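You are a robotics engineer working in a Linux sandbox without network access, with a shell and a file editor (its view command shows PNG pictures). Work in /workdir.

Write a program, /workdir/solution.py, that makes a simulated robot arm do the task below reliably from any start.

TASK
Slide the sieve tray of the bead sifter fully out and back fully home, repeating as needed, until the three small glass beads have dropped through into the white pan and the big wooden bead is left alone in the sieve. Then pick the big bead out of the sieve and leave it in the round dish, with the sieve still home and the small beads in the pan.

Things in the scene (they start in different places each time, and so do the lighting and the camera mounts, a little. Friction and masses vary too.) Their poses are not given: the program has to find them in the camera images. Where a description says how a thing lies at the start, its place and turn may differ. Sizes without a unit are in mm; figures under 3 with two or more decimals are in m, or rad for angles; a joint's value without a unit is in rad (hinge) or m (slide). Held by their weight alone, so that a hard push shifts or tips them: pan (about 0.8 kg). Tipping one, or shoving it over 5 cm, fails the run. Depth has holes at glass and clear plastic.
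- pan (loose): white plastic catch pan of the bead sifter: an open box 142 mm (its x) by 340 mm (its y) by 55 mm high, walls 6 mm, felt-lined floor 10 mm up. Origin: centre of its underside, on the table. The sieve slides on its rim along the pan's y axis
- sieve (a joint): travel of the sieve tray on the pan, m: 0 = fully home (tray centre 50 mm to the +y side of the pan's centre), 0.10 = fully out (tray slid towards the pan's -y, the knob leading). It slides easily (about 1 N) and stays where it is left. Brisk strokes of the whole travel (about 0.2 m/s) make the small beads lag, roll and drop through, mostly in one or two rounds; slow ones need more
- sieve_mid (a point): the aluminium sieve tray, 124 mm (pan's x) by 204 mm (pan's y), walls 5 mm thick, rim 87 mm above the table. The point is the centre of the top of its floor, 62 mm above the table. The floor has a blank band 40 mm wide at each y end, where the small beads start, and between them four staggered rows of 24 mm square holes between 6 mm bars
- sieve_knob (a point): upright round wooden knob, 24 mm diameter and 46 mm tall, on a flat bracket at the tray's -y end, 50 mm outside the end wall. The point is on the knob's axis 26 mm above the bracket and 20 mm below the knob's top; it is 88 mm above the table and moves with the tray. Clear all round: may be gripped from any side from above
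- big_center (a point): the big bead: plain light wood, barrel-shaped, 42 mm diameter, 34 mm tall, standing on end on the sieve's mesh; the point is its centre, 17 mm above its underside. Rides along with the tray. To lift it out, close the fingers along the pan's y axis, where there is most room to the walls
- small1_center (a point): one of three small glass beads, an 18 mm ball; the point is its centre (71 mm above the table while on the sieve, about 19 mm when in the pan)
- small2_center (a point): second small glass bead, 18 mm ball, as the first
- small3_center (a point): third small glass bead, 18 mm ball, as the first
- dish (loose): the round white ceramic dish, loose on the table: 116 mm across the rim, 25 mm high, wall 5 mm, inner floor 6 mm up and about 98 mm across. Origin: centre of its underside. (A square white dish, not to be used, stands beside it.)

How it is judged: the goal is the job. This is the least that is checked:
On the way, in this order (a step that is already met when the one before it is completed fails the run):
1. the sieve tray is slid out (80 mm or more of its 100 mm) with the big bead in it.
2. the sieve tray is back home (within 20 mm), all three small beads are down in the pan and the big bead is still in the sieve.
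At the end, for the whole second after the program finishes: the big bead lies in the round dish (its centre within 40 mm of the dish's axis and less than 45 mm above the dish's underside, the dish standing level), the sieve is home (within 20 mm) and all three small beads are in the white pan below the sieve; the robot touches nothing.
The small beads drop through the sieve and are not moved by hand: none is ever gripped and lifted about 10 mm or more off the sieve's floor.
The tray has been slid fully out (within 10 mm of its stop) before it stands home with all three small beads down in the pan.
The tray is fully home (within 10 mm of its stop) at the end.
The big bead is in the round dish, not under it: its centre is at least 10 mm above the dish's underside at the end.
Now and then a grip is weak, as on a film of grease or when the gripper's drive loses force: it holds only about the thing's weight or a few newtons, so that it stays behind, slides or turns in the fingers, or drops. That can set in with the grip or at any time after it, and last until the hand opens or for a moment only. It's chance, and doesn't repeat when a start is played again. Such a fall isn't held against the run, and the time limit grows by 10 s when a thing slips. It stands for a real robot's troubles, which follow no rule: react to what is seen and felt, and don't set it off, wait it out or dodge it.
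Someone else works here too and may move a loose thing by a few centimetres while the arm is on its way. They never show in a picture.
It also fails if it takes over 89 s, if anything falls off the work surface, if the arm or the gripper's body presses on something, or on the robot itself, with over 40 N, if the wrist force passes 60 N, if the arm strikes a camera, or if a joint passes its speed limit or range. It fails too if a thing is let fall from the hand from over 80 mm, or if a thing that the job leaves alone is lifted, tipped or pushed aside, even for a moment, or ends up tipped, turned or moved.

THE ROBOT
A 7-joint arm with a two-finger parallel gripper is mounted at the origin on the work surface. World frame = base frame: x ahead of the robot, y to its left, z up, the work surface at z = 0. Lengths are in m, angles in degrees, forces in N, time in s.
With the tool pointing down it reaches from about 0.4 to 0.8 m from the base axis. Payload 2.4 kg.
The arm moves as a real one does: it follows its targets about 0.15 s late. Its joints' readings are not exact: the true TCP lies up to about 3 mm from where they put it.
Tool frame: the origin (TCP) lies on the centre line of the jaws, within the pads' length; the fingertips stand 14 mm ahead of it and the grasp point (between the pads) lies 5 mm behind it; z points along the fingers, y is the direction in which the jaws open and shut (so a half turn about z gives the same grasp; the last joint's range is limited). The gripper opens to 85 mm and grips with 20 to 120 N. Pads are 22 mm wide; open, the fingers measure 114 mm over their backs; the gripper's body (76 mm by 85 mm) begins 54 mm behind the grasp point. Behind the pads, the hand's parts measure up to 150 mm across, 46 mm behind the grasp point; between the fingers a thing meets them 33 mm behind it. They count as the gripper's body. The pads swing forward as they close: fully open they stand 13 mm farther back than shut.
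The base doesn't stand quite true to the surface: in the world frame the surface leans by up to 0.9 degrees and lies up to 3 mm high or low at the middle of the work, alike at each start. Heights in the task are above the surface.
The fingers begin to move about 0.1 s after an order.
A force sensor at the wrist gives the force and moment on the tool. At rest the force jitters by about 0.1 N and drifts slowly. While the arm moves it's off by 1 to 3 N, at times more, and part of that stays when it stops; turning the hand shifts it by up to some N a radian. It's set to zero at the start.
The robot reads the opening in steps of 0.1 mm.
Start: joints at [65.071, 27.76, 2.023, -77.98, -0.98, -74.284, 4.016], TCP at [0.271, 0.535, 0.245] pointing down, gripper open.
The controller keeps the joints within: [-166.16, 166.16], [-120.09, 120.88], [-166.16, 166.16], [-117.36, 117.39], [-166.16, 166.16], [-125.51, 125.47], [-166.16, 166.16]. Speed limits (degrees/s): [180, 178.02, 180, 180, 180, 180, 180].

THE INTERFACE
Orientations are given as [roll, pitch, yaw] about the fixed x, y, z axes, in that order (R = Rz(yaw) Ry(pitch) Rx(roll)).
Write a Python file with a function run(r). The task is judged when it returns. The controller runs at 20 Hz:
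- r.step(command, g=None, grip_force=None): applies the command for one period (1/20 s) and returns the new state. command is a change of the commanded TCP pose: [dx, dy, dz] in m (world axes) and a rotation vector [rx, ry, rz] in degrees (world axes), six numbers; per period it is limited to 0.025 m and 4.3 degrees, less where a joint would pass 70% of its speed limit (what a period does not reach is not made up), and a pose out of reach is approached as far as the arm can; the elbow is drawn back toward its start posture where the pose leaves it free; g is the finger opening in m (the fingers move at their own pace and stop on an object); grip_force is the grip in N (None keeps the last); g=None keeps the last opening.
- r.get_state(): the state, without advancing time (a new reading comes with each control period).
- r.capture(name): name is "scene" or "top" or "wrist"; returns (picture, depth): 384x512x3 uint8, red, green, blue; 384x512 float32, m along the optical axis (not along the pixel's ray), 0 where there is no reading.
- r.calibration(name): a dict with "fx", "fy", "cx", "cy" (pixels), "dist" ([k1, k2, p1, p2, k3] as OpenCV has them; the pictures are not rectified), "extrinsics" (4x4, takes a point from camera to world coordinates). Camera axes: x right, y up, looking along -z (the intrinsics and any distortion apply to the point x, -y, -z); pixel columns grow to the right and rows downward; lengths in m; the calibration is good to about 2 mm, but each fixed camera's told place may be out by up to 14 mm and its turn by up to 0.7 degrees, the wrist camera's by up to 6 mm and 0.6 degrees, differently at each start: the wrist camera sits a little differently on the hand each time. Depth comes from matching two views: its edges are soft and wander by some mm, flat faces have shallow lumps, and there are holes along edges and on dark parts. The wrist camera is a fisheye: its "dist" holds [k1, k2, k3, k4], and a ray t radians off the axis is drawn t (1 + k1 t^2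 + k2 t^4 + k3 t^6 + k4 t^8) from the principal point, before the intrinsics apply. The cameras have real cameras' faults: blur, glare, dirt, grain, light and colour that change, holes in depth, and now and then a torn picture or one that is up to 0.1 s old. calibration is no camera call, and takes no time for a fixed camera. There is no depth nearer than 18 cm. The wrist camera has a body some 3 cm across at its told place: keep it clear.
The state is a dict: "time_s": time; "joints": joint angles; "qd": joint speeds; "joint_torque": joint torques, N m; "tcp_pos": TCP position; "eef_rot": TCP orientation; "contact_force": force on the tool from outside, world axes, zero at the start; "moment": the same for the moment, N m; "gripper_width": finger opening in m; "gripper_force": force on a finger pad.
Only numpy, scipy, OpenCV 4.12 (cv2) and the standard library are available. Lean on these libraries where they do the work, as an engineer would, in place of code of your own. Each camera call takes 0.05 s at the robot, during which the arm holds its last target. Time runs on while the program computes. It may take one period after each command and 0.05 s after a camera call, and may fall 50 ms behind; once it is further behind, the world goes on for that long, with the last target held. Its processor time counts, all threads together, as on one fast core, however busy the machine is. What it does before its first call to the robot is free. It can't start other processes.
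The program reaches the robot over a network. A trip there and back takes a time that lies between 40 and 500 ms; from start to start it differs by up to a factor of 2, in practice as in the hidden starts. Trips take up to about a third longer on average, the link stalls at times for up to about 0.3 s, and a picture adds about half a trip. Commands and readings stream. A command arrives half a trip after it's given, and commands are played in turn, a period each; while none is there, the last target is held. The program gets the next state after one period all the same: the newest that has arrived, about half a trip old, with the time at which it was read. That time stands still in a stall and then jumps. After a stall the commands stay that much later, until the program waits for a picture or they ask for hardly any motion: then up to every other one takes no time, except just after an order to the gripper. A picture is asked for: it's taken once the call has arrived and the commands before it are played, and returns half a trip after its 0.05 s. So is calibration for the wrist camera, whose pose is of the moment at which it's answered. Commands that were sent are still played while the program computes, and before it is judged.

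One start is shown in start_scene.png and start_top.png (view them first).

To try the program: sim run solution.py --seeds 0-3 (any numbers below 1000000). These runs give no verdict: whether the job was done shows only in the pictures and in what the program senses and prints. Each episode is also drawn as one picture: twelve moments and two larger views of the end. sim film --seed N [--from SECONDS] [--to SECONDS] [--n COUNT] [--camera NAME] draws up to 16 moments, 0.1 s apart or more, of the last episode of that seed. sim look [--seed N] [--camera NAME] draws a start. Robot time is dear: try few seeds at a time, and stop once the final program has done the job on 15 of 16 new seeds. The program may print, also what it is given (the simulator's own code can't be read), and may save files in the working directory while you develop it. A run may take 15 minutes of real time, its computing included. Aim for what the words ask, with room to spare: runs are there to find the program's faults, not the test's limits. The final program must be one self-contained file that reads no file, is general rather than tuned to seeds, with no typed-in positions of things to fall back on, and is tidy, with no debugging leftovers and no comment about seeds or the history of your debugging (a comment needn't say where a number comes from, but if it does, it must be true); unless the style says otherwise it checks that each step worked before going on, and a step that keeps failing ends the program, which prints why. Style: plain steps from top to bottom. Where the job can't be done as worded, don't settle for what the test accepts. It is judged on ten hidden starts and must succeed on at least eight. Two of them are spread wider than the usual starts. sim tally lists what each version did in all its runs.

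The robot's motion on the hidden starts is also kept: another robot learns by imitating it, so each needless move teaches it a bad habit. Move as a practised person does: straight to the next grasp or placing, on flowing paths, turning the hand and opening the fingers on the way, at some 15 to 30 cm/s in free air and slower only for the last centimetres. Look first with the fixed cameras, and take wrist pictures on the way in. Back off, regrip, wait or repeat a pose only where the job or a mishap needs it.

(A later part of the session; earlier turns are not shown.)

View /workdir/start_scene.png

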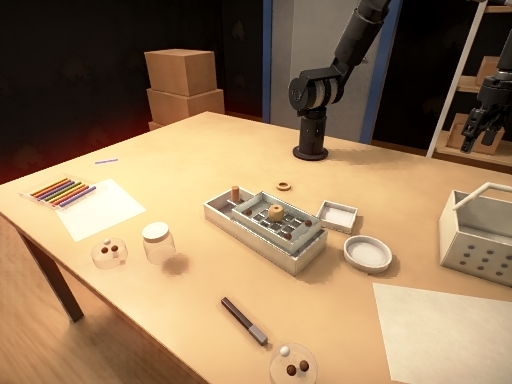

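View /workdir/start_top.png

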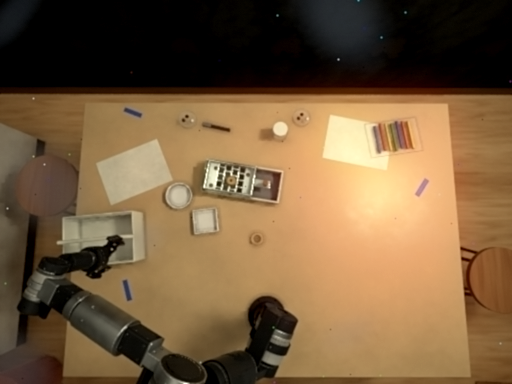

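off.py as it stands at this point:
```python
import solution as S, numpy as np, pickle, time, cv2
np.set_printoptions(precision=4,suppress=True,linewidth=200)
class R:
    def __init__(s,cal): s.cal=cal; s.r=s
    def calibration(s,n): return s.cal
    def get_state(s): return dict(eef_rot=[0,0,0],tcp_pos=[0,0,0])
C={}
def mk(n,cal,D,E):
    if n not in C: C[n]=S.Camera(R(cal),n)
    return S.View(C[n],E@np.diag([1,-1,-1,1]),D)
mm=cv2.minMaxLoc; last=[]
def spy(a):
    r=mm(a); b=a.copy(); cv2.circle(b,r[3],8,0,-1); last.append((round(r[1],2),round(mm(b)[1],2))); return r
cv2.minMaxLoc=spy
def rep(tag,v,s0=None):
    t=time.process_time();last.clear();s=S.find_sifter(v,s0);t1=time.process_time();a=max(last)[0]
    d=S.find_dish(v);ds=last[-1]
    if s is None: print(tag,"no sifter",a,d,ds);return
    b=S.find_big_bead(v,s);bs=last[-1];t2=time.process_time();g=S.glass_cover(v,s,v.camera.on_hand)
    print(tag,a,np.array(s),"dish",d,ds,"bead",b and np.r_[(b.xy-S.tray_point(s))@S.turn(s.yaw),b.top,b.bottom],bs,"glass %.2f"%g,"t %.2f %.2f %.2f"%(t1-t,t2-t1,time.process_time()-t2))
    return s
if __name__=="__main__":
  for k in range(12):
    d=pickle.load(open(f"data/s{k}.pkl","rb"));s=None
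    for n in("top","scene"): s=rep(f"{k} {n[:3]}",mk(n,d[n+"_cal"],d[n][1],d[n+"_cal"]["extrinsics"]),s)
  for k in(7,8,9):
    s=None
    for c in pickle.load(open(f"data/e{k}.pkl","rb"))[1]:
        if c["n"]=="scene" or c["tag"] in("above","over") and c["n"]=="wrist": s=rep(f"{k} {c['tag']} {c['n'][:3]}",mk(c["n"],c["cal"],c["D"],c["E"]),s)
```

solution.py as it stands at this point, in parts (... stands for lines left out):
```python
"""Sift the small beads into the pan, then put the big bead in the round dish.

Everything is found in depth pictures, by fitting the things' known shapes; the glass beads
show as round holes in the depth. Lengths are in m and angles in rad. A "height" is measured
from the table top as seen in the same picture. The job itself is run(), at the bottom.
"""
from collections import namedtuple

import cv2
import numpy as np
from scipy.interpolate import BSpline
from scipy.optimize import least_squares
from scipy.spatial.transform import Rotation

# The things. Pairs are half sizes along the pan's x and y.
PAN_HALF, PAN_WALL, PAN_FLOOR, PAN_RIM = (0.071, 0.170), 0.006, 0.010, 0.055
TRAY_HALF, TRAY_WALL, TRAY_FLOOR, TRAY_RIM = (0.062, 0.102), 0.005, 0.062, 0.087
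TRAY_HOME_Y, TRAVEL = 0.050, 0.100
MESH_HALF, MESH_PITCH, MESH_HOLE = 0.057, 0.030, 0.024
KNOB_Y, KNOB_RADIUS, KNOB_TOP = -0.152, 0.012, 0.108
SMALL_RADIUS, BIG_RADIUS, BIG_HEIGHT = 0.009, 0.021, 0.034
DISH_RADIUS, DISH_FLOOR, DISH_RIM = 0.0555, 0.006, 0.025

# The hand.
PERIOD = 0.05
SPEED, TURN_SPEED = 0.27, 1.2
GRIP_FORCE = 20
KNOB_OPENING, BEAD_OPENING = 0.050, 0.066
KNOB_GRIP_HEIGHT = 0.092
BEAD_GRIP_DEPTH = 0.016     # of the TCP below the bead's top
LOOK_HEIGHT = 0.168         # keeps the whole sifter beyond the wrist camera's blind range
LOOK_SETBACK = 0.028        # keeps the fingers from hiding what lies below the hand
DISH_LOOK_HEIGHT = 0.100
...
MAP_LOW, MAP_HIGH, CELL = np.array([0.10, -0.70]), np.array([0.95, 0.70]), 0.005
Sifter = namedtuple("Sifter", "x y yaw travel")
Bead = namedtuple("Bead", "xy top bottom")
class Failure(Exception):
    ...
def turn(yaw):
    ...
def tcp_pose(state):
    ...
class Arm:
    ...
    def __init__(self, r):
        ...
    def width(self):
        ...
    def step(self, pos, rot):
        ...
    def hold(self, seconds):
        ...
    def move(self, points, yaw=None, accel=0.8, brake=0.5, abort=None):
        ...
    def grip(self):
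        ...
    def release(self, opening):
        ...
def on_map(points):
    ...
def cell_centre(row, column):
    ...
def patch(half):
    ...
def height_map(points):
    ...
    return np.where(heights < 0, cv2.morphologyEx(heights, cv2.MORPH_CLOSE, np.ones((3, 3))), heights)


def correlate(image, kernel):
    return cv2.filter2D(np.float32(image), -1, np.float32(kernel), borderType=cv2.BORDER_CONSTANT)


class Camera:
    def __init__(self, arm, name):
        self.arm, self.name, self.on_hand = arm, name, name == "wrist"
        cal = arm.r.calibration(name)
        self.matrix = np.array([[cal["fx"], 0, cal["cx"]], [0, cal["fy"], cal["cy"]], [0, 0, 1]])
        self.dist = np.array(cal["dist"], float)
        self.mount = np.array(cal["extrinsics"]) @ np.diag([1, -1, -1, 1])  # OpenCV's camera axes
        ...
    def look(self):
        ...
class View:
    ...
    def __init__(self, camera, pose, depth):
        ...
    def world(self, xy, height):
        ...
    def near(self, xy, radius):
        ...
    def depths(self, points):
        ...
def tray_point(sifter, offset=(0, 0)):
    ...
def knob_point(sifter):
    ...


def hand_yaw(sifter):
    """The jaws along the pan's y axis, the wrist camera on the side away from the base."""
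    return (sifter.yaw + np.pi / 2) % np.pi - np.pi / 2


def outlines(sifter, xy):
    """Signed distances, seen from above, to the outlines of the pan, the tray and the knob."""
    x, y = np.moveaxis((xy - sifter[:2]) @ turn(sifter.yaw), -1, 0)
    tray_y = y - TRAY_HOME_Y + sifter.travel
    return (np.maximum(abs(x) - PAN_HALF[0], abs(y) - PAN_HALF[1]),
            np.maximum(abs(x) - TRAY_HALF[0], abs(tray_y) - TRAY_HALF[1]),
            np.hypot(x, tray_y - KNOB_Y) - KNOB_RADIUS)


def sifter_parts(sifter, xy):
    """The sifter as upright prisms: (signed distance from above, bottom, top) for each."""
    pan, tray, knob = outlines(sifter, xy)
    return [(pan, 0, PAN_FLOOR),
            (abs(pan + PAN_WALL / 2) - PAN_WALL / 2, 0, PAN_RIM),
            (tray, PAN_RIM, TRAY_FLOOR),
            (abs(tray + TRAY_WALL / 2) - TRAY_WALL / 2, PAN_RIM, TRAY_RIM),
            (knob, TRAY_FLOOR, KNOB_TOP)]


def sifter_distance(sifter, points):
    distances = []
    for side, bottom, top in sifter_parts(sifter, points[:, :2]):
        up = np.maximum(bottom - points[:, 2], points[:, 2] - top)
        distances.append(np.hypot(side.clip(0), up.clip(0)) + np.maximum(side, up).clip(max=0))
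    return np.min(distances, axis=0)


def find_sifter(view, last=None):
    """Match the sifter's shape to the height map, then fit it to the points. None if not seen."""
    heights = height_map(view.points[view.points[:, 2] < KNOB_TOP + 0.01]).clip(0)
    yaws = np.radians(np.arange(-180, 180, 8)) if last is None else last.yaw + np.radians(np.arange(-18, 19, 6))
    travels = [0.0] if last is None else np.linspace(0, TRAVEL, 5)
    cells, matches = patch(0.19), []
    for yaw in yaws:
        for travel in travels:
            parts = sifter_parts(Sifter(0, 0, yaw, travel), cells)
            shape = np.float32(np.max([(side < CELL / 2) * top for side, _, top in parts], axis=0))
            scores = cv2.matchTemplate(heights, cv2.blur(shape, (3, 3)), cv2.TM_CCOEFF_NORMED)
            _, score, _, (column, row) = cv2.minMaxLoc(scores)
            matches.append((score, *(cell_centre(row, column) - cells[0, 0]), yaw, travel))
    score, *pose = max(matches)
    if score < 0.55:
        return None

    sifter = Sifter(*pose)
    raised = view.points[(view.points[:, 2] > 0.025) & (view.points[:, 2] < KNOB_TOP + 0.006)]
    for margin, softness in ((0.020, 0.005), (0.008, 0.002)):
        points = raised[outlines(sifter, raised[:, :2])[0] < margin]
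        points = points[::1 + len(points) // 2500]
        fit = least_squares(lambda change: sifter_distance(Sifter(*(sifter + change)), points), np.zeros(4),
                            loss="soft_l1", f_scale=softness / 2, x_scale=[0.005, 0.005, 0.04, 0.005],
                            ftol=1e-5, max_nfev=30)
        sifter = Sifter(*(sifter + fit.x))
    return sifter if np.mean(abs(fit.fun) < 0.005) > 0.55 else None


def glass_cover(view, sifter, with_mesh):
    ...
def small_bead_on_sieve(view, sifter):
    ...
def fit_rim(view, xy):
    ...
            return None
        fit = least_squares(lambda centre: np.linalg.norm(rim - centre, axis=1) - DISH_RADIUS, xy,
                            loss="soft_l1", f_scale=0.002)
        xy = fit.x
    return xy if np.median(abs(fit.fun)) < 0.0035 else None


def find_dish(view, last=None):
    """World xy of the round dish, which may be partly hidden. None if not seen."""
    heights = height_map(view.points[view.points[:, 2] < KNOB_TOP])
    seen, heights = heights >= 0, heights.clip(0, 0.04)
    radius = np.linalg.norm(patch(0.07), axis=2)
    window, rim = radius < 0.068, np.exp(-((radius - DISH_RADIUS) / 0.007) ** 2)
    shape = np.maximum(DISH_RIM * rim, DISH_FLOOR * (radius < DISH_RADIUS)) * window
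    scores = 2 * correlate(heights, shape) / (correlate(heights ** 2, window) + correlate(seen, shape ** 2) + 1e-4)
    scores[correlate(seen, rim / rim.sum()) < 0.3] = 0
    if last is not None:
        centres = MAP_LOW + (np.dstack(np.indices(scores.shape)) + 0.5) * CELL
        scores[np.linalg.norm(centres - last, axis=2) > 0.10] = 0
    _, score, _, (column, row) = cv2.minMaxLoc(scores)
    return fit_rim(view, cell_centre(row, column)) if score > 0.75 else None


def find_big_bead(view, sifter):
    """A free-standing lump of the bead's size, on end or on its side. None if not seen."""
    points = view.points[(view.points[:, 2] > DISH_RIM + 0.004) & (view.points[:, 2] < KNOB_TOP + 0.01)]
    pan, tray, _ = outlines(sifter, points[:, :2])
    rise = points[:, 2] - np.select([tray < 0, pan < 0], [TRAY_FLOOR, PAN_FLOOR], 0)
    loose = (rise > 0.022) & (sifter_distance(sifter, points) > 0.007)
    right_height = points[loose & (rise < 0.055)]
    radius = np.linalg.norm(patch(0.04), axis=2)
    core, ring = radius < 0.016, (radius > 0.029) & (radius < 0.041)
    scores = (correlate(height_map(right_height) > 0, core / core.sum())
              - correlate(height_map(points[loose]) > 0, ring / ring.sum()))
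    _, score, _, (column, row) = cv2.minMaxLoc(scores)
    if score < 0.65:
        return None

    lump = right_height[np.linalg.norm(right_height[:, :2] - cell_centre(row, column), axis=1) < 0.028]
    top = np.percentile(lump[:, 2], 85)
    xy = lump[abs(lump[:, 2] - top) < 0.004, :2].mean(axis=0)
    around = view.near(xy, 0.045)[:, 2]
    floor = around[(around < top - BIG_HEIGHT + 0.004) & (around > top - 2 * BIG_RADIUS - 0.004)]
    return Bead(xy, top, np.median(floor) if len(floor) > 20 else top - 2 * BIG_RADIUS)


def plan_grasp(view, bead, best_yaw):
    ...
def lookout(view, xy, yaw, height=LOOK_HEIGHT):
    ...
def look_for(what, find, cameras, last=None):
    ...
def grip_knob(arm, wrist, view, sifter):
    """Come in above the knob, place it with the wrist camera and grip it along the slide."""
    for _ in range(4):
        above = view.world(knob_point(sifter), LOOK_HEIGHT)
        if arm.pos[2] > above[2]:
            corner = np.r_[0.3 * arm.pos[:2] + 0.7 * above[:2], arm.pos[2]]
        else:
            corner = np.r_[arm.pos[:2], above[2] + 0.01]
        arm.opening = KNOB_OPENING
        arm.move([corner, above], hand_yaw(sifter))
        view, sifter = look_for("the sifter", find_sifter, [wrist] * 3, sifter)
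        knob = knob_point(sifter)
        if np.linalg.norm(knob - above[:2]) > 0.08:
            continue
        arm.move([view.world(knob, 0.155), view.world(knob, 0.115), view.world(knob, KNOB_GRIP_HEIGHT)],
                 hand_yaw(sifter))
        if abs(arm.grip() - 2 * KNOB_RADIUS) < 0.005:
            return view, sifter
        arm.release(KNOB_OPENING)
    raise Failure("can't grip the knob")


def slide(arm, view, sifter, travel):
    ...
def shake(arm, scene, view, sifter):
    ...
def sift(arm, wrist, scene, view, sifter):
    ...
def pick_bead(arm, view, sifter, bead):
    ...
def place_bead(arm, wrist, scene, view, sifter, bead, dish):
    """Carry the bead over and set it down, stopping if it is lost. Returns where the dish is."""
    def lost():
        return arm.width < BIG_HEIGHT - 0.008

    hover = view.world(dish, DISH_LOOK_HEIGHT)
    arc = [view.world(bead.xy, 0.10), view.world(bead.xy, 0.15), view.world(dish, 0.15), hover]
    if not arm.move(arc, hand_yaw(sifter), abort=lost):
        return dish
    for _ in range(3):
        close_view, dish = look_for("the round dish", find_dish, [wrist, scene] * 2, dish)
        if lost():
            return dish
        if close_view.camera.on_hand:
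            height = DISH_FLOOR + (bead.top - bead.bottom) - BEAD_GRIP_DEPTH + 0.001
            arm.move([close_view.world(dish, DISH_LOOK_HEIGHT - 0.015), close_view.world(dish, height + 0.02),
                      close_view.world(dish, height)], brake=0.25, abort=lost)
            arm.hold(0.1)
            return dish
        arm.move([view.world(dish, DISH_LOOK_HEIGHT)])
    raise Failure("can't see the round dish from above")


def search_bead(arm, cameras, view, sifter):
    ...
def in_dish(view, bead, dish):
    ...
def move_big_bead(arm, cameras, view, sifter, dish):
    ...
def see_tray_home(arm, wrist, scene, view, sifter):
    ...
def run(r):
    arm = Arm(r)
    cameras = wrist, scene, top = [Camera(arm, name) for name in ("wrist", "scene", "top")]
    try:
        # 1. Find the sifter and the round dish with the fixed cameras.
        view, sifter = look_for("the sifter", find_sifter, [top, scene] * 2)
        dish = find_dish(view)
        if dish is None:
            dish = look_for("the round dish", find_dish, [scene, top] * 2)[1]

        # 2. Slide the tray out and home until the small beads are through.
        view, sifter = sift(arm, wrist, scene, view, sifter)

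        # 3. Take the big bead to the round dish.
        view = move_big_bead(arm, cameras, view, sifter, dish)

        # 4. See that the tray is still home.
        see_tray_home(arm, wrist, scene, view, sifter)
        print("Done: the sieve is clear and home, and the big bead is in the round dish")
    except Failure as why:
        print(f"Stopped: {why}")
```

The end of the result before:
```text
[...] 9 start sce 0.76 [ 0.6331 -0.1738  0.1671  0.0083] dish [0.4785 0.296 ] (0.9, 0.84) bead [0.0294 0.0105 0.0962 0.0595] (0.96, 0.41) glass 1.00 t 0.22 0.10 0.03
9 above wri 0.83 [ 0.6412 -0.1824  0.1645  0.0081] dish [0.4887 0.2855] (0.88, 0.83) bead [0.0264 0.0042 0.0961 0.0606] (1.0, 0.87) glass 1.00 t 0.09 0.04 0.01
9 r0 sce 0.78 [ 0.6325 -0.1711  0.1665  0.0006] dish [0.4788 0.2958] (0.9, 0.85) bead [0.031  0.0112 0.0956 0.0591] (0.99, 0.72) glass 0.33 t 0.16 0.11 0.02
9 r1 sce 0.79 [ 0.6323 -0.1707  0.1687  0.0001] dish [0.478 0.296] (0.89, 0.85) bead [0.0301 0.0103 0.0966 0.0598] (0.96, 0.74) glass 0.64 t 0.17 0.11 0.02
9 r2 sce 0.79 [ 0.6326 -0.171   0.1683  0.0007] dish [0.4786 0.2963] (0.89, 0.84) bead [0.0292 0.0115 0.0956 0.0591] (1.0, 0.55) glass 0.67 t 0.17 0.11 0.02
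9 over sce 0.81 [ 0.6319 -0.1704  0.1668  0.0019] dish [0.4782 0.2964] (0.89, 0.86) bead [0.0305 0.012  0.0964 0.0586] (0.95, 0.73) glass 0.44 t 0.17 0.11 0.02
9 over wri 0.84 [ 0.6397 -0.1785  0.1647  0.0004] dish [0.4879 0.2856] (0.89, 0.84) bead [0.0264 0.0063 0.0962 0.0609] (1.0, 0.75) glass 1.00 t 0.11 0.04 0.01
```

```bash
cd /workdir; cat > ed.py <<'E'
import re
def sub(name,new,f="solution.py"):
    s=open(f).read(); m=re.search(r"^def %s\(.*?(?=^\n\n(def |class |# ---)|\Z)"%name,s,re.S|re.M); s=s[:m.start()]+new.strip("\n")+"\n"+s[m.end():]; open(f,"w").write(s)
def rep(a,b,f="solution.py"):
    s=open(f).read(); assert s.count(a)==1,(a,s.count(a)); open(f,"w").write(s.replace(a,b))
E
cat > e1.py <<'E'
from ed import *
sub("find_sifter",'''
def fit_sifter(sifter, points, softness):
    """The nearby pose that fits the points best, and the share of them that lie on it."""
    points = points[::1 + len(points) // 2500]
    fit = least_squares(lambda change: sifter_distance(Sifter(*(sifter + change)), points), np.zeros(4),
                        loss="soft_l1", f_scale=softness, x_scale=[0.005, 0.005, 0.04, 0.005],
                        ftol=1e-5, max_nfev=30)
    return Sifter(*(sifter + fit.x)), np.mean(abs(fit.fun) < 0.005)


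def find_sifter(view, last=None):
    """The pan's pose and the tray's travel. None if the sifter is not seen."""
    # Match its shape to the height map: that places the tray, which is most of its bulk.
    raised = view.points[(view.points[:, 2] > DISH_RIM + 0.004) & (view.points[:, 2] < KNOB_TOP + 0.006)]
    heights = height_map(raised).clip(0)
    yaws = np.radians(np.arange(-180, 180, 8)) if last is None else last.yaw + np.radians(np.arange(-24, 25, 6))
    cells, matches = patch(0.19), []
    for yaw in yaws:
        for travel in [0.0] if last is None else [0.0, TRAVEL / 2, TRAVEL]:
            parts = sifter_parts(Sifter(0, 0, yaw, travel), cells)
            shape = np.float32(np.max([(side < CELL / 2) * top for side, _, top in parts], axis=0))
            scores = cv2.matchTemplate(heights, cv2.blur(shape, (3, 3)), cv2.TM_CCOEFF_NORMED)
            _, score, _, (column, row) = cv2.minMaxLoc(scores)
            matches.append((score, Sifter(*(cell_centre(row, column) - cells[0, 0]), yaw, travel)))
    score, sifter = max(matches)
    if score < 0.55:
        return None
    sifter, _ = fit_sifter(sifter, raised[outlines(sifter, raised[:, :2])[1] < 0.015], 0.0025)

    # The tray's ends look alike: take the heading and travel that explain most of the rest.
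    ends = raised[abs(outlines(sifter, raised[:, :2])[1] - 0.07) < 0.06]
    options = [Sifter(*(tray_point(sifter) - turn(yaw) @ [0, TRAY_HOME_Y - travel]), yaw, travel)
               for yaw in (sifter.yaw, sifter.yaw - np.copysign(np.pi, sifter.yaw))
               for travel in np.linspace(0, TRAVEL, 15)]
    sifter = max(options, key=lambda option: np.sum(abs(sifter_distance(option, ends)) < 0.007))

    sifter, share = fit_sifter(sifter, raised[outlines(sifter, raised[:, :2])[0] < 0.008], 0.001)
    return sifter if share > 0.55 else None
''')
rep('''class Camera:''','''def peaks(scores, least):
    """The world xy of the best few places in a map of scores."""
    for _ in range(4):
        _, score, _, (column, row) = cv2.minMaxLoc(scores)
        if score < least:
            return
        yield cell_centre(row, column)
        cv2.circle(scores, (column, row), 6, 0, cv2.FILLED)


class Camera:''')
sub("find_dish",'''
def find_dish(view, last=None):
    """World xy of the round dish, by correlation over the cells that are seen. None if not found."""
    heights = height_map(view.points[view.points[:, 2] < KNOB_TOP])
    seen, heights = heights >= 0, heights.clip(0, DISH_RIM + 0.005)
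    radius = np.linalg.norm(patch(0.075), axis=2)
    window, rim = radius < 0.074, np.exp(-((radius - DISH_RADIUS) / 0.007) ** 2)
    shape = np.maximum(DISH_RIM * rim, DISH_FLOOR * (radius < DISH_RADIUS)) * window
    count = correlate(seen, window) + 1
    height_sum, shape_sum = correlate(heights, window), correlate(seen, shape)
    spread = ((correlate(heights ** 2, window) - height_sum ** 2 / count).clip(0.005)
              * (correlate(seen, shape ** 2) - shape_sum ** 2 / count).clip(0.005))
    scores = (correlate(heights, shape) - height_sum * shape_sum / count) / np.sqrt(spread)
    scores[correlate(seen, rim / rim.sum()) < 0.3] = 0
    for xy in peaks(scores, 0.6):
        if last is None or np.linalg.norm(xy - last) < 0.12:
            centre = fit_rim(view, xy)
            if centre is not None:
                return centre
    return None
''')
E
python3 e1.py
sed -i 's/last.append((round(r\[1\],2),round(mm(b)\[1\],2)))/last.append((round(r[1],2),round(mm(b)[1],2),S.cell_centre(*mm(b)[3][::-1]).round(2).tolist()))/; s/d=S.find_dish(v);ds=last\[-1\]/last.clear();d=S.find_dish(v);ds=last[0];ds=ds[:2],S.fit_rim(v,np.array(ds[2]))/' off.py; python3 off.py
```

```text
0 top no sifter 1.0 [0.5936 0.4163] ((0.61, 0.38), None)
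0 sce no sifter 1.0 [0.577  0.4136] ((0.81, 0.51), None)
1 top no sifter 0.88 [0.5818 0.3044] ((0.74, 0.52), None)
1 sce 0.79 [0.6426 0.0179 0.27   0.0046] dish [0.6013 0.2834] ((0.76, 0.48), None) bead [-0.0053  0.0014  0.0946  0.057 ] (1.0, 0.52, [0.67, -0.08]) glass 1.00 t 0.27 0.13 0.01
2 top no sifter 1.0 None ((0.58, 0.52), array([0.6441, 0.3289]))
2 sce no sifter 0.93 [0.4669 0.2718] ((0.72, 0.5), None)
3 top 0.8 [ 0.5717 -0.0165  0.0506  0.0028] dish [0.5    0.3915] ((0.7, 0.4), array([0.3914, 0.5885])) bead [0.0091 0.007  0.0957 0.0537] (0.89, 0.73, [0.59, -0.09]) glass 1.00 t 0.24 0.13 0.02
3 sce 0.78 [ 0.5713 -0.0054  0.0505  0.0012] dish [0.5011 0.3996] ((0.76, 0.49), array([0.3776, 0.5979])) bead [0.017  0.0082 0.0973 0.0585] (0.99, 0.45, [0.86, -0.18]) glass 1.00 t 0.16 0.17 0.03
4 top no sifter 0.99 None ((0.54, 0.46), None)
4 sce 0.74 [ 0.6364 -0.1299  2.8896  0.051 ] dish [0.5667 0.2165] ((0.74, 0.54), None) bead [-0.0273 -0.048   0.0966  0.0583] (0.97, 0.6, [0.64, -0.33]) glass 1.00 t 0.27 0.12 0.01
5 top 1.0 [ 0.6691  0.3514 -2.0283  0.0357] dish [0.6156 0.2937] ((0.64, 0.36), None) bead None (0.55, 0.4, [0.23, 0.61]) glass 0.17 t 0.18 0.13 0.03
5 sce no sifter 0.54 [0.6226 0.2907] ((0.78, 0.49), None)
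6 top 1.0 [ 0.6789  0.408  -1.617   0.0286] dish [0.6784 0.2059] ((0.65, 0.44), None) bead None (0.54, 0.49, [0.39, 0.05]) glass 0.28 t 0.17 0.13 0.03
6 sce 1.0 [ 0.5636  0.4432 -1.9851  0.1173] dish [0.6873 0.2094] ((0.77, 0.47), array([0.3784, 0.5964])) bead [0.5974 0.1855 0.0499 0.0125] (0.79, 0.79, [0.37, -0.12]) glass 0.06 t 0.16 0.16 0.02
7 top no sifter 1.0 [0.6039 0.3816] ((0.7, 0.45), None)
7 sce 0.85 [ 0.5511  0.0783 -0.175   0.0027] dish [0.6004 0.3879] ((0.8, 0.51), None) bead [0.0057 0.0041 0.0953 0.0573] (1.0, 0.71, [0.49, -0.02]) glass 1.00 t 0.26 0.13 0.01
8 top no sifter 1.0 None ((0.54, 0.43), array([0.4164, 0.2975]))
8 sce no sifter 1.0 [0.5545 0.3955] ((0.73, 0.49), array([0.3909, 0.5975]))
9 top no sifter 0.99 [0.5016 0.2958] ((0.66, 0.48), None)
9 sce no sifter 1.0 [0.4788 0.2959] ((0.67, 0.52), None)
10 top no sifter 1.0 [0.5783 0.3567] ((0.65, 0.42), None)
10 sce no sifter 1.0 [0.581  0.3666] ((0.78, 0.5), None)
11 top no sifter 0.99 [0.5433 0.3717] ((0.63, 0.54), array([0.3892, 0.3164]))
11 sce no sifter 0.92 [0.5542 0.3655] ((0.74, 0.54), None)
7 start sce 0.83 [ 0.551   0.0792 -0.1723  0.0039] dish [0.6005 0.3876] ((0.8, 0.5), None) bead [0.006  0.0035 0.0946 0.0574] (1.0, 0.62, [0.49, -0.02]) glass 1.00 t 0.23 0.16 0.01
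7 above wri no sifter 1.0 [0.6033 0.3791] ((0.79, 0.56), None)
7 r0 sce no sifter 1.0 [0.6006 0.388 ] ((0.8, 0.49), None)
7 r1 sce no sifter 1.0 [0.6003 0.3876] ((0.8, 0.52), None)
7 r2 sce no sifter 1.0 [0.6003 0.3882] ((0.8, 0.5), None)
7 over sce 0.85 [ 0.5513  0.0807 -0.1685  0.0007] dish [0.6004 0.388 ] ((0.81, 0.51), None) bead [0.0054 0.0027 0.0946 0.0569] (1.0, 0.41, [0.85, -0.18]) glass 0.56 t 0.24 0.15 0.01
7 over wri 0.85 [ 0.5646  0.0743 -0.1603  0.0004] dish [0.6052 0.3794] ((0.82, 0.52), array([0.3769, 0.5937])) bead [-0.0017 -0.0008  0.0961  0.0611] (1.0, 0.64, [0.55, -0.0]) glass 0.78 t 0.08 0.07 0.03
8 start sce no sifter 1.0 [0.5547 0.3957] ((0.75, 0.48), None)
8 above wri 0.82 [0.5907 0.1208 0.1641 0.0132] dish [0.5434 0.396 ] ((0.72, 0.54), array([0.2681, 0.5866])) bead [0.0178 0.0002 0.0963 0.0611] (1.0, 0.96, [0.61, 0.04]) glass 1.00 t 0.14 0.06 0.01
8 r0 sce no sifter 1.0 [0.5546 0.3956] ((0.72, 0.47), None)
8 r1 sce 0.83 [ 0.6018  0.1152  0.1706 -0.0001] dish [0.5544 0.3964] ((0.74, 0.47), None) bead [0.0211 0.0064 0.0958 0.0603] (0.98, 0.52, [0.48, 0.25]) glass 0.31 t 0.25 0.14 0.00
8 r2 sce no sifter 1.0 [0.5545 0.396 ] ((0.74, 0.48), array([0.3901, 0.5965]))
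8 over sce 0.84 [ 0.6021  0.1151  0.1729 -0.0003] dish [0.5544 0.3958] ((0.73, 0.5), array([0.4154, 0.3035])) bead [0.0209 0.0053 0.0967 0.06  ] (1.0, 0.65, [0.62, 0.04]) glass 0.28 t 0.23 0.15 0.00
8 over wri 0.86 [ 0.5901  0.1178  0.1682 -0.0003] dish [0.5429 0.3969] ((0.85, 0.48), array([0.2679, 0.5866])) bead [0.0179 0.0023 0.0964 0.0615] (1.0, 0.78, [0.6, 0.05]) glass 1.00 t 0.08 0.06 0.01
9 start sce no sifter 1.0 [0.4785 0.296 ] ((0.71, 0.52), array([0.1634, 0.6579]))
9 above wri 1.0 [0.5179 0.3954 0.3068 0.0643] dish [0.4887 0.2855] ((0.72, 0.52), None) bead None (0.52, 0.43, [0.59, -0.18]) glass 0.11 t 0.12 0.06 0.01
9 r0 sce no sifter 1.0 [0.4788 0.2958] ((0.71, 0.53), None)
9 r1 sce no sifter 1.0 [0.478 0.296] ((0.7, 0.56), array([0.3717, 0.6004]))
9 r2 sce no sifter 1.0 [0.4786 0.2963] ((0.7, 0.5), None)
9 over sce no sifter 1.0 [0.4782 0.2964] ((0.69, 0.53), None)
9 over wri 0.99 [ 0.3725  0.1401 -3.1419  0.0571] dish [0.4879 0.2856] ((0.74, 0.47), None) bead [-0.2405  0.4944  0.0537  0.0104] (0.76, 0.58, [0.66, -0.35]) glass 1.00 t 0.11 0.07 0.01
numpy/_core/fromnumeric.py:3860: RuntimeWarning: Mean of empty slice.
  return _methods._mean(a, axis=axis, dtype=dtype,
numpy/_core/_methods.py:144: RuntimeWarning: invalid value encountered in scalar divide
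  ret = ret.dtype.type(ret / rcount)
```

```bash
cd /workdir; cat > e2.py <<'E'
from ed import *
rep('''            scores = cv2.matchTemplate(heights, cv2.blur(shape, (3, 3)), cv2.TM_CCOEFF_NORMED)
''','''            scores = 1 - cv2.matchTemplate(heights, shape, cv2.TM_SQDIFF) / np.sum(shape ** 2)
''')
rep('''            shape = np.float32(np.max([(side < CELL / 2) * top for side, _, top in parts], axis=0))
''','''            shape = np.max([(side < CELL / 2) * top for side, _, top in parts], axis=0)
            shape = cv2.blur(np.float32(shape), (3, 3))
''')
rep("    heights = height_map(raised).clip(0)\n","    heights = cv2.morphologyEx(height_map(raised).clip(0), cv2.MORPH_CLOSE, np.ones((7, 7)))\n")
rep("if score < 0.55:","if score < 0.35:")
sub("outlines",'''
def outlines(sifter, xy):
    """Signed distances, seen from above, to the outlines of the pan, tray, bracket and knob."""
    x, y = np.moveaxis((xy - sifter[:2]) @ turn(sifter.yaw), -1, 0)
    tray_y = y - TRAY_HOME_Y + sifter.travel
    return (np.maximum(abs(x) - PAN_HALF[0], abs(y) - PAN_HALF[1]),
            np.maximum(abs(x) - TRAY_HALF[0], abs(tray_y) - TRAY_HALF[1]),
            np.maximum(abs(x) - BRACKET_HALF[0], abs(tray_y - BRACKET_Y) - BRACKET_HALF[1]),
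            np.hypot(x, tray_y - KNOB_Y) - KNOB_RADIUS)
''')
rep("KNOB_Y, KNOB_RADIUS,","BRACKET_Y, BRACKET_HALF = -0.135, (0.017, 0.033)\nKNOB_Y, KNOB_RADIUS,")
rep("pan, tray, knob = outlines","pan, tray, bracket, knob = outlines")
rep("(tray, PAN_RIM, TRAY_FLOOR)","(np.minimum(tray, bracket), PAN_RIM, TRAY_FLOOR)")
rep("pan, tray, _ = outlines(sifter, points[:, :2])","pan, tray = outlines(sifter, points[:, :2])[:2]")
rep('''    sifter, share = fit_sifter(sifter, raised[outlines(sifter, raised[:, :2])[0] < 0.008], 0.001)
''','''    # A fit can settle on the wrong face of a thin wall, so try again a wall's thickness away.
    points = raised[outlines(sifter, raised[:, :2])[0] < 0.008]
    sifter, _ = fit_sifter(sifter, points, 0.001)
    options = [Sifter(*(turn(sifter.yaw) @ [x, pan_y] + sifter[:2]), sifter.yaw, sifter.travel + pan_y - tray_y)
               for x, pan_y, tray_y in product((-TRAY_WALL, 0, TRAY_WALL), repeat=3)]
    sifter = min(options, key=lambda option: abs(sifter_distance(option, points)).clip(max=0.004).sum())
    sifter, share = fit_sifter(sifter, points, 0.001)
''')
rep("import namedtuple\n","import namedtuple\nfrom itertools import product\n")
rep('''        dish = find_dish(view)
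        if dish is None:
            dish = look_for''','''        dish = look_for''')
rep("[scene, top] * 2)[1]","[scene, scene, top, top])[1]")
E
python3 e2.py
python3 - <<'E'
s=open("/workdir/off.py").read()
s=s.replace("def rep(","""ls=S.least_squares;res=[]
def spy2(*a,**k):
    f=ls(*a,**k);res.append(round(float(np.median(abs(f.fun)))*1e3,1) if len(f.x)==2 else round(float(np.mean(abs(f.fun)<.005)),2));return f
S.least_squares=spy2
def rep(""").replace("a=max(last)[0]","a=max(last)[0],res[-1];res.clear()").replace("S.fit_rim(v,np.array(ds[2]))","S.fit_rim(v,np.array(ds[2])) is not None,res[1::2]")
open("/workdir/off.py","w").write(s)
E
python3 off.py
```

```text
0 top (0.9, 0.75) [ 0.5229 -0.0573 -0.2964  0.0075] dish [0.5936 0.4163] ((0.61, 0.38), False, [2.8, 4.6]) bead [0.0098 0.0027 0.0957 0.0551] (0.86, 0.41, [0.24, 0.61]) glass 1.00 t 0.30 0.10 0.01
0 sce (0.77, 0.83) [ 0.5121 -0.0602 -0.298   0.008 ] dish [0.577  0.4136] ((0.81, 0.51), False, [2.0, 3.9]) bead [0.0112 0.0049 0.097  0.0575] (0.99, 0.64, [0.43, -0.18]) glass 1.00 t 0.26 0.13 0.01
1 top (0.77, 0.73) [0.6256 0.0341 0.2857 0.0026] dish [0.5818 0.3044] ((0.74, 0.52), False, [2.5, 3.9]) bead [-0.0114 -0.0025  0.0962  0.0552] (0.97, 0.41, [0.42, 0.68]) glass 1.00 t 0.27 0.12 0.01
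1 sce (0.71, 0.87) [0.6426 0.0178 0.2692 0.0048] dish [0.6013 0.2834] ((0.76, 0.48), False, [2.2, 3.8]) bead [-0.0053  0.0018  0.0946  0.057 ] (1.0, 0.46, [0.71, -0.05]) glass 1.00 t 0.27 0.12 0.01
2 top (0.92, 0.75) [ 0.5731  0.0046 -0.2305  0.0049] dish None ((0.58, 0.52), True, [3.0]) bead [-0.0016 -0.0007  0.0967  0.0547] (0.92, 0.56, [0.44, 0.68]) glass 1.00 t 0.29 0.10 0.01
2 sce (0.73, 0.86) [ 0.5617  0.0081 -0.2484  0.0066] dish [0.4669 0.2718] ((0.72, 0.5), False, [2.6, 4.2]) bead [-0.0037  0.0069  0.0945  0.0575] (0.97, 0.58, [0.55, -0.18]) glass 1.00 t 0.25 0.14 0.01
3 top (0.9, 0.75) [ 0.5717 -0.0165  0.0505 -0.0004] dish [0.5    0.3915] ((0.7, 0.4), True, [1.9, 2.1]) bead [0.0091 0.0039 0.0957 0.0537] (0.89, 0.51, [0.43, 0.63]) glass 1.00 t 0.24 0.13 0.02
3 sce (0.74, 0.85) [ 0.5712 -0.0052  0.0513  0.0015] dish [0.5011 0.3996] ((0.76, 0.49), True, [1.9, 3.1]) bead [0.0171 0.0082 0.0973 0.0585] (0.99, 0.45, [0.86, -0.18]) glass 1.00 t 0.22 0.16 0.00
4 top (0.79, 0.76) [ 0.6293 -0.1266 -0.2409  0.0054] dish None ((0.54, 0.46), False, [3.5]) bead [ 0.0258 -0.0017  0.0968  0.0606] (0.95, 0.44, [0.22, 0.65]) glass 1.00 t 0.33 0.07 0.00
4 sce (0.69, 0.65) [ 0.6387 -0.1302  2.8713  0.0518] dish [0.5667 0.2165] ((0.74, 0.54), False, [2.2, 3.6]) bead [-0.0241 -0.0473  0.0966  0.0583] (0.97, 0.61, [0.64, -0.33]) glass 1.00 t 0.27 0.13 0.00
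5 top (0.88, 0.74) [ 0.5029 -0.0652 -0.1355 -0.0003] dish [0.6156 0.2937] ((0.64, 0.36), False, [2.7, 3.7]) bead [0.0202 0.0041 0.0966 0.0553] (0.95, 0.4, [0.23, 0.61]) glass 1.00 t 0.26 0.13 0.01
5 sce (0.8, 0.87) [ 0.5121 -0.0689 -0.1228 -0.0008] dish [0.6226 0.2907] ((0.78, 0.49), False, [2.1, 4.2]) bead [0.0255 0.0044 0.0963 0.059 ] (0.97, 0.48, [0.49, -0.25]) glass 1.00 t 0.22 0.15 0.02
6 top (0.92, 0.71) [ 0.4452  0.0095 -0.0705  0.0076] dish [0.6784 0.2059] ((0.65, 0.44), False, [3.4, 4.0]) bead [0.0136 0.0081 0.0965 0.0581] (1.0, 0.42, [0.42, 0.68]) glass 1.00 t 0.26 0.13 0.00
6 sce (0.78, 0.85) [ 0.4527  0.0124 -0.065   0.0099] dish [0.6873 0.2094] ((0.77, 0.47), True, [2.0, 3.2]) bead [0.0224 0.0149 0.0984 0.0619] (1.0, 0.67, [0.49, -0.13]) glass 1.00 t 0.24 0.15 0.00
7 top (0.89, 0.74) [ 0.5593  0.0695 -0.149   0.0014] dish [0.6039 0.3816] ((0.7, 0.45), False, [2.6, 3.5]) bead [-0.0006 -0.0029  0.0967  0.0538] (0.97, 0.33, [0.22, 0.57]) glass 1.00 t 0.27 0.12 0.00
7 sce (0.76, 0.86) [ 0.551   0.0783 -0.1746  0.003 ] dish [0.6004 0.3879] ((0.8, 0.51), False, [1.9, 4.1]) bead [0.0058 0.0044 0.0953 0.0573] (1.0, 0.63, [0.49, -0.02]) glass 1.00 t 0.24 0.15 0.00
8 top (0.9, 0.74) [0.5948 0.1083 0.1718 0.0069] dish None ((0.54, 0.43), True, [3.1]) bead [0.015  0.0013 0.0966 0.0556] (1.0, 0.37, [0.23, 0.63]) glass 1.00 t 0.30 0.09 0.00
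8 sce (0.74, 0.87) [0.6023 0.1144 0.169  0.0091] dish [0.5545 0.3955] ((0.73, 0.49), True, [2.2, 2.7]) bead [0.0221 0.0067 0.0965 0.061 ] (0.99, 0.64, [0.48, 0.25]) glass 1.00 t 0.26 0.13 0.00
9 top (0.9, 0.73) [ 0.6521 -0.1761  0.1696  0.0066] dish [0.5016 0.2958] ((0.66, 0.48), False, [3.1, 4.4]) bead [0.0254 0.0098 0.0981 0.0598] (0.97, 0.51, [0.45, 0.63]) glass 1.00 t 0.27 0.11 0.00
9 sce (0.77, 0.86) [ 0.6334 -0.1745  0.167   0.0078] dish [0.4788 0.2959] ((0.67, 0.52), False, [2.5, 4.0]) bead [0.0299 0.0102 0.0959 0.0593] (0.96, 0.63, [0.61, -0.3]) glass 1.00 t 0.21 0.16 0.02
10 top (0.92, 0.74) [ 0.5373 -0.1698 -0.2158  0.0057] dish [0.5783 0.3567] ((0.65, 0.42), False, [2.6, 4.5]) bead [0.0123 0.008  0.0954 0.0568] (0.92, 0.32, [0.43, 0.67]) glass 1.00 t 0.26 0.13 0.01
10 sce (0.8, 0.84) [ 0.5439 -0.1602 -0.2164  0.0057] dish [0.581  0.3666] ((0.78, 0.5), False, [2.3, 4.0]) bead [0.0174 0.0104 0.095  0.0583] (0.96, 0.67, [0.54, -0.36]) glass 1.00 t 0.21 0.16 0.01
11 top (0.88, 0.74) [ 0.5054  0.0407 -0.2744 -0.0006] dish [0.5433 0.3717] ((0.63, 0.54), True, [3.3, 3.4]) bead [-0.0217 -0.0019  0.0967  0.0585] (0.84, 0.46, [0.41, 0.61]) glass 1.00 t 0.24 0.14 0.00
11 sce (0.83, 0.85) [ 0.5182  0.0341 -0.2772  0.0009] dish [0.5542 0.3655] ((0.74, 0.54), False, [2.1, 4.3]) bead [-0.014   0.006   0.0943  0.0562] (0.99, 0.59, [0.49, -0.16]) glass 1.00 t 0.23 0.16 0.00
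7 start sce (0.72, 0.86) [ 0.551   0.0793 -0.1727  0.0039] dish [0.6005 0.3876] ((0.8, 0.5), False, [2.0, 4.2]) bead [0.006  0.0035 0.0946 0.0574] (1.0, 0.62, [0.49, -0.02]) glass 1.00 t 0.29 0.11 0.01
7 above wri (0.84, 0.91) [ 0.5593  0.0725 -0.1652  0.0026] dish [0.6033 0.3791] ((0.79, 0.56), False, [1.7, 3.6]) bead [ 0.0013 -0.0045  0.0962  0.061 ] (1.0, 0.33, [0.42, 0.55]) glass 1.00 t 0.11 0.06 0.03
7 r0 sce (0.76, 0.86) [ 0.5509  0.0802 -0.1652 -0.0004] dish [0.6006 0.388 ] ((0.8, 0.49), False, [2.1, 4.0]) bead [0.006  0.0032 0.095  0.058 ] (1.0, 0.5, [0.51, -0.11]) glass 0.83 t 0.24 0.15 0.01
7 r1 sce (0.78, 0.86) [ 0.5513  0.0805 -0.1676  0.0005] dish [0.6003 0.3876] ((0.8, 0.52), False, [2.2, 4.2]) bead [0.005  0.0028 0.0946 0.0577] (1.0, 0.49, [0.51, -0.11]) glass 0.44 t 0.23 0.16 0.00
7 r2 sce (0.77, 0.85) [ 0.5513  0.0812 -0.1679  0.0004] dish [0.6003 0.3882] ((0.8, 0.5), False, [1.8, 3.9]) bead [0.0055 0.0029 0.0948 0.0581] (1.0, 0.47, [0.49, -0.03]) glass 0.90 t 0.24 0.14 0.00
7 over sce (0.71, 0.87) [ 0.5512  0.0806 -0.1693  0.0007] dish [0.6004 0.388 ] ((0.81, 0.51), False, [2.0, 4.1]) bead [0.0054 0.0027 0.0946 0.0569] (1.0, 0.41, [0.85, -0.18]) glass 0.56 t 0.27 0.12 0.00
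7 over wri (0.82, 0.9) [ 0.5606  0.075  -0.1598  0.0005] dish [0.6052 0.3794] ((0.82, 0.52), True, [1.7, 2.4]) bead [ 0.0024 -0.0007  0.0961  0.0611] (1.0, 0.28, [0.84, 0.33]) glass 1.00 t 0.12 0.07 0.01
8 start sce (0.73, 0.87) [0.6024 0.1131 0.1679 0.0085] dish [0.5547 0.3957] ((0.75, 0.48), False, [2.0, 3.7]) bead [0.0223 0.007  0.0968 0.06  ] (0.99, 0.51, [0.67, -0.01]) glass 1.00 t 0.29 0.11 0.00
8 above wri (0.82, 0.9) [0.5914 0.1163 0.1631 0.0084] dish [0.5434 0.396 ] ((0.72, 0.54), True, [1.8, 3.0]) bead [0.0178 0.     0.0963 0.0611] (1.0, 0.33, [0.85, 0.33]) glass 1.00 t 0.12 0.06 0.01
8 r0 sce (0.75, 0.86) [0.6017 0.1151 0.1721 0.0005] dish [0.5546 0.3956] ((0.72, 0.47), False, [2.2, 3.7]) bead [0.0213 0.0065 0.0967 0.0607] (0.99, 0.53, [0.57, 0.02]) glass 0.60 t 0.23 0.16 0.00
8 r1 sce (0.79, 0.87) [ 0.6018  0.1148  0.1697 -0.0001] dish [0.5544 0.3964] ((0.74, 0.47), False, [2.0, 3.9]) bead [0.0211 0.0068 0.0958 0.0603] (0.98, 0.52, [0.57, 0.01]) glass 0.31 t 0.27 0.13 0.00
8 r2 sce (0.74, 0.87) [ 0.6017  0.1151  0.1713 -0.0005] dish [0.5545 0.396 ] ((0.74, 0.48), True, [2.2, 2.7]) bead [0.0203 0.0058 0.096  0.0607] (0.96, 0.52, [0.68, -0.01]) glass 0.33 t 0.24 0.15 0.00
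8 over sce (0.65, 0.88) [0.6021 0.1151 0.1727 0.    ] dish [0.5544 0.3958] ((0.73, 0.5), True, [2.3, 3.4]) bead [0.0209 0.0056 0.0967 0.06  ] (1.0, 0.61, [0.67, -0.0]) glass 0.28 t 0.26 0.14 0.00
8 over wri (0.84, 0.9) [ 0.5901  0.1178  0.1674 -0.0002] dish [0.5429 0.3969] ((0.85, 0.48), True, [2.0, 2.2]) bead [0.0179 0.0025 0.0964 0.0615] (1.0, 0.32, [0.42, 0.67]) glass 1.00 t 0.11 0.07 0.01
9 start sce (0.73, 0.87) [ 0.6332 -0.1741  0.1679  0.0083] dish [0.4785 0.296 ] ((0.71, 0.52), True, [2.4, 2.7]) bead [0.0294 0.0107 0.0962 0.0595] (0.96, 0.41, [0.85, -0.18]) glass 1.00 t 0.29 0.11 0.00
9 above wri (0.83, 0.91) [ 0.6411 -0.1824  0.1634  0.0079] dish [0.4887 0.2855] ((0.72, 0.52), False, [1.6, 4.2]) bead [0.0264 0.004  0.0961 0.0606] (1.0, 0.42, [0.4, 0.54]) glass 1.00 t 0.11 0.06 0.01
9 r0 sce (0.69, 0.85) [ 0.6327 -0.171   0.1682  0.0006] dish [0.4788 0.2958] ((0.71, 0.53), False, [2.1, 4.0]) bead [0.0309 0.0111 0.0956 0.0591] (0.99, 0.72, [0.66, -0.36]) glass 0.33 t 0.24 0.15 0.00
9 r1 sce (0.7, 0.86) [ 0.6322 -0.1707  0.169   0.0006] dish [0.478 0.296] ((0.7, 0.56), True, [2.5, 2.8]) bead [0.0302 0.0108 0.0966 0.0598] (0.96, 0.74, [0.66, -0.36]) glass 0.64 t 0.21 0.16 0.02
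9 r2 sce (0.69, 0.71) [ 0.6324 -0.1713 -2.9747  0.0637] dish [0.4786 0.2963] ((0.7, 0.5), False, [2.5, 4.1]) bead [-0.0293 -0.0474  0.0956  0.0591] (1.0, 0.64, [0.64, -0.02]) glass 0.80 t 0.27 0.13 0.00
9 over sce (0.66, 0.69) [ 0.6321 -0.1714 -2.9747  0.0609] dish [0.4782 0.2964] ((0.69, 0.53), False, [2.6, 3.8]) bead [-0.0305 -0.0501  0.0964  0.0586] (0.95, 0.73, [0.64, -0.36]) glass 1.00 t 0.29 0.11 0.00
9 over wri (0.72, 0.9) [ 0.6396 -0.1785  0.1645  0.0006] dish [0.4879 0.2856] ((0.74, 0.47), False, [2.0, 4.5]) bead [0.0264 0.0065 0.0962 0.0609] (1.0, 0.34, [0.41, 0.54]) glass 1.00 t 0.11 0.07 0.01
```

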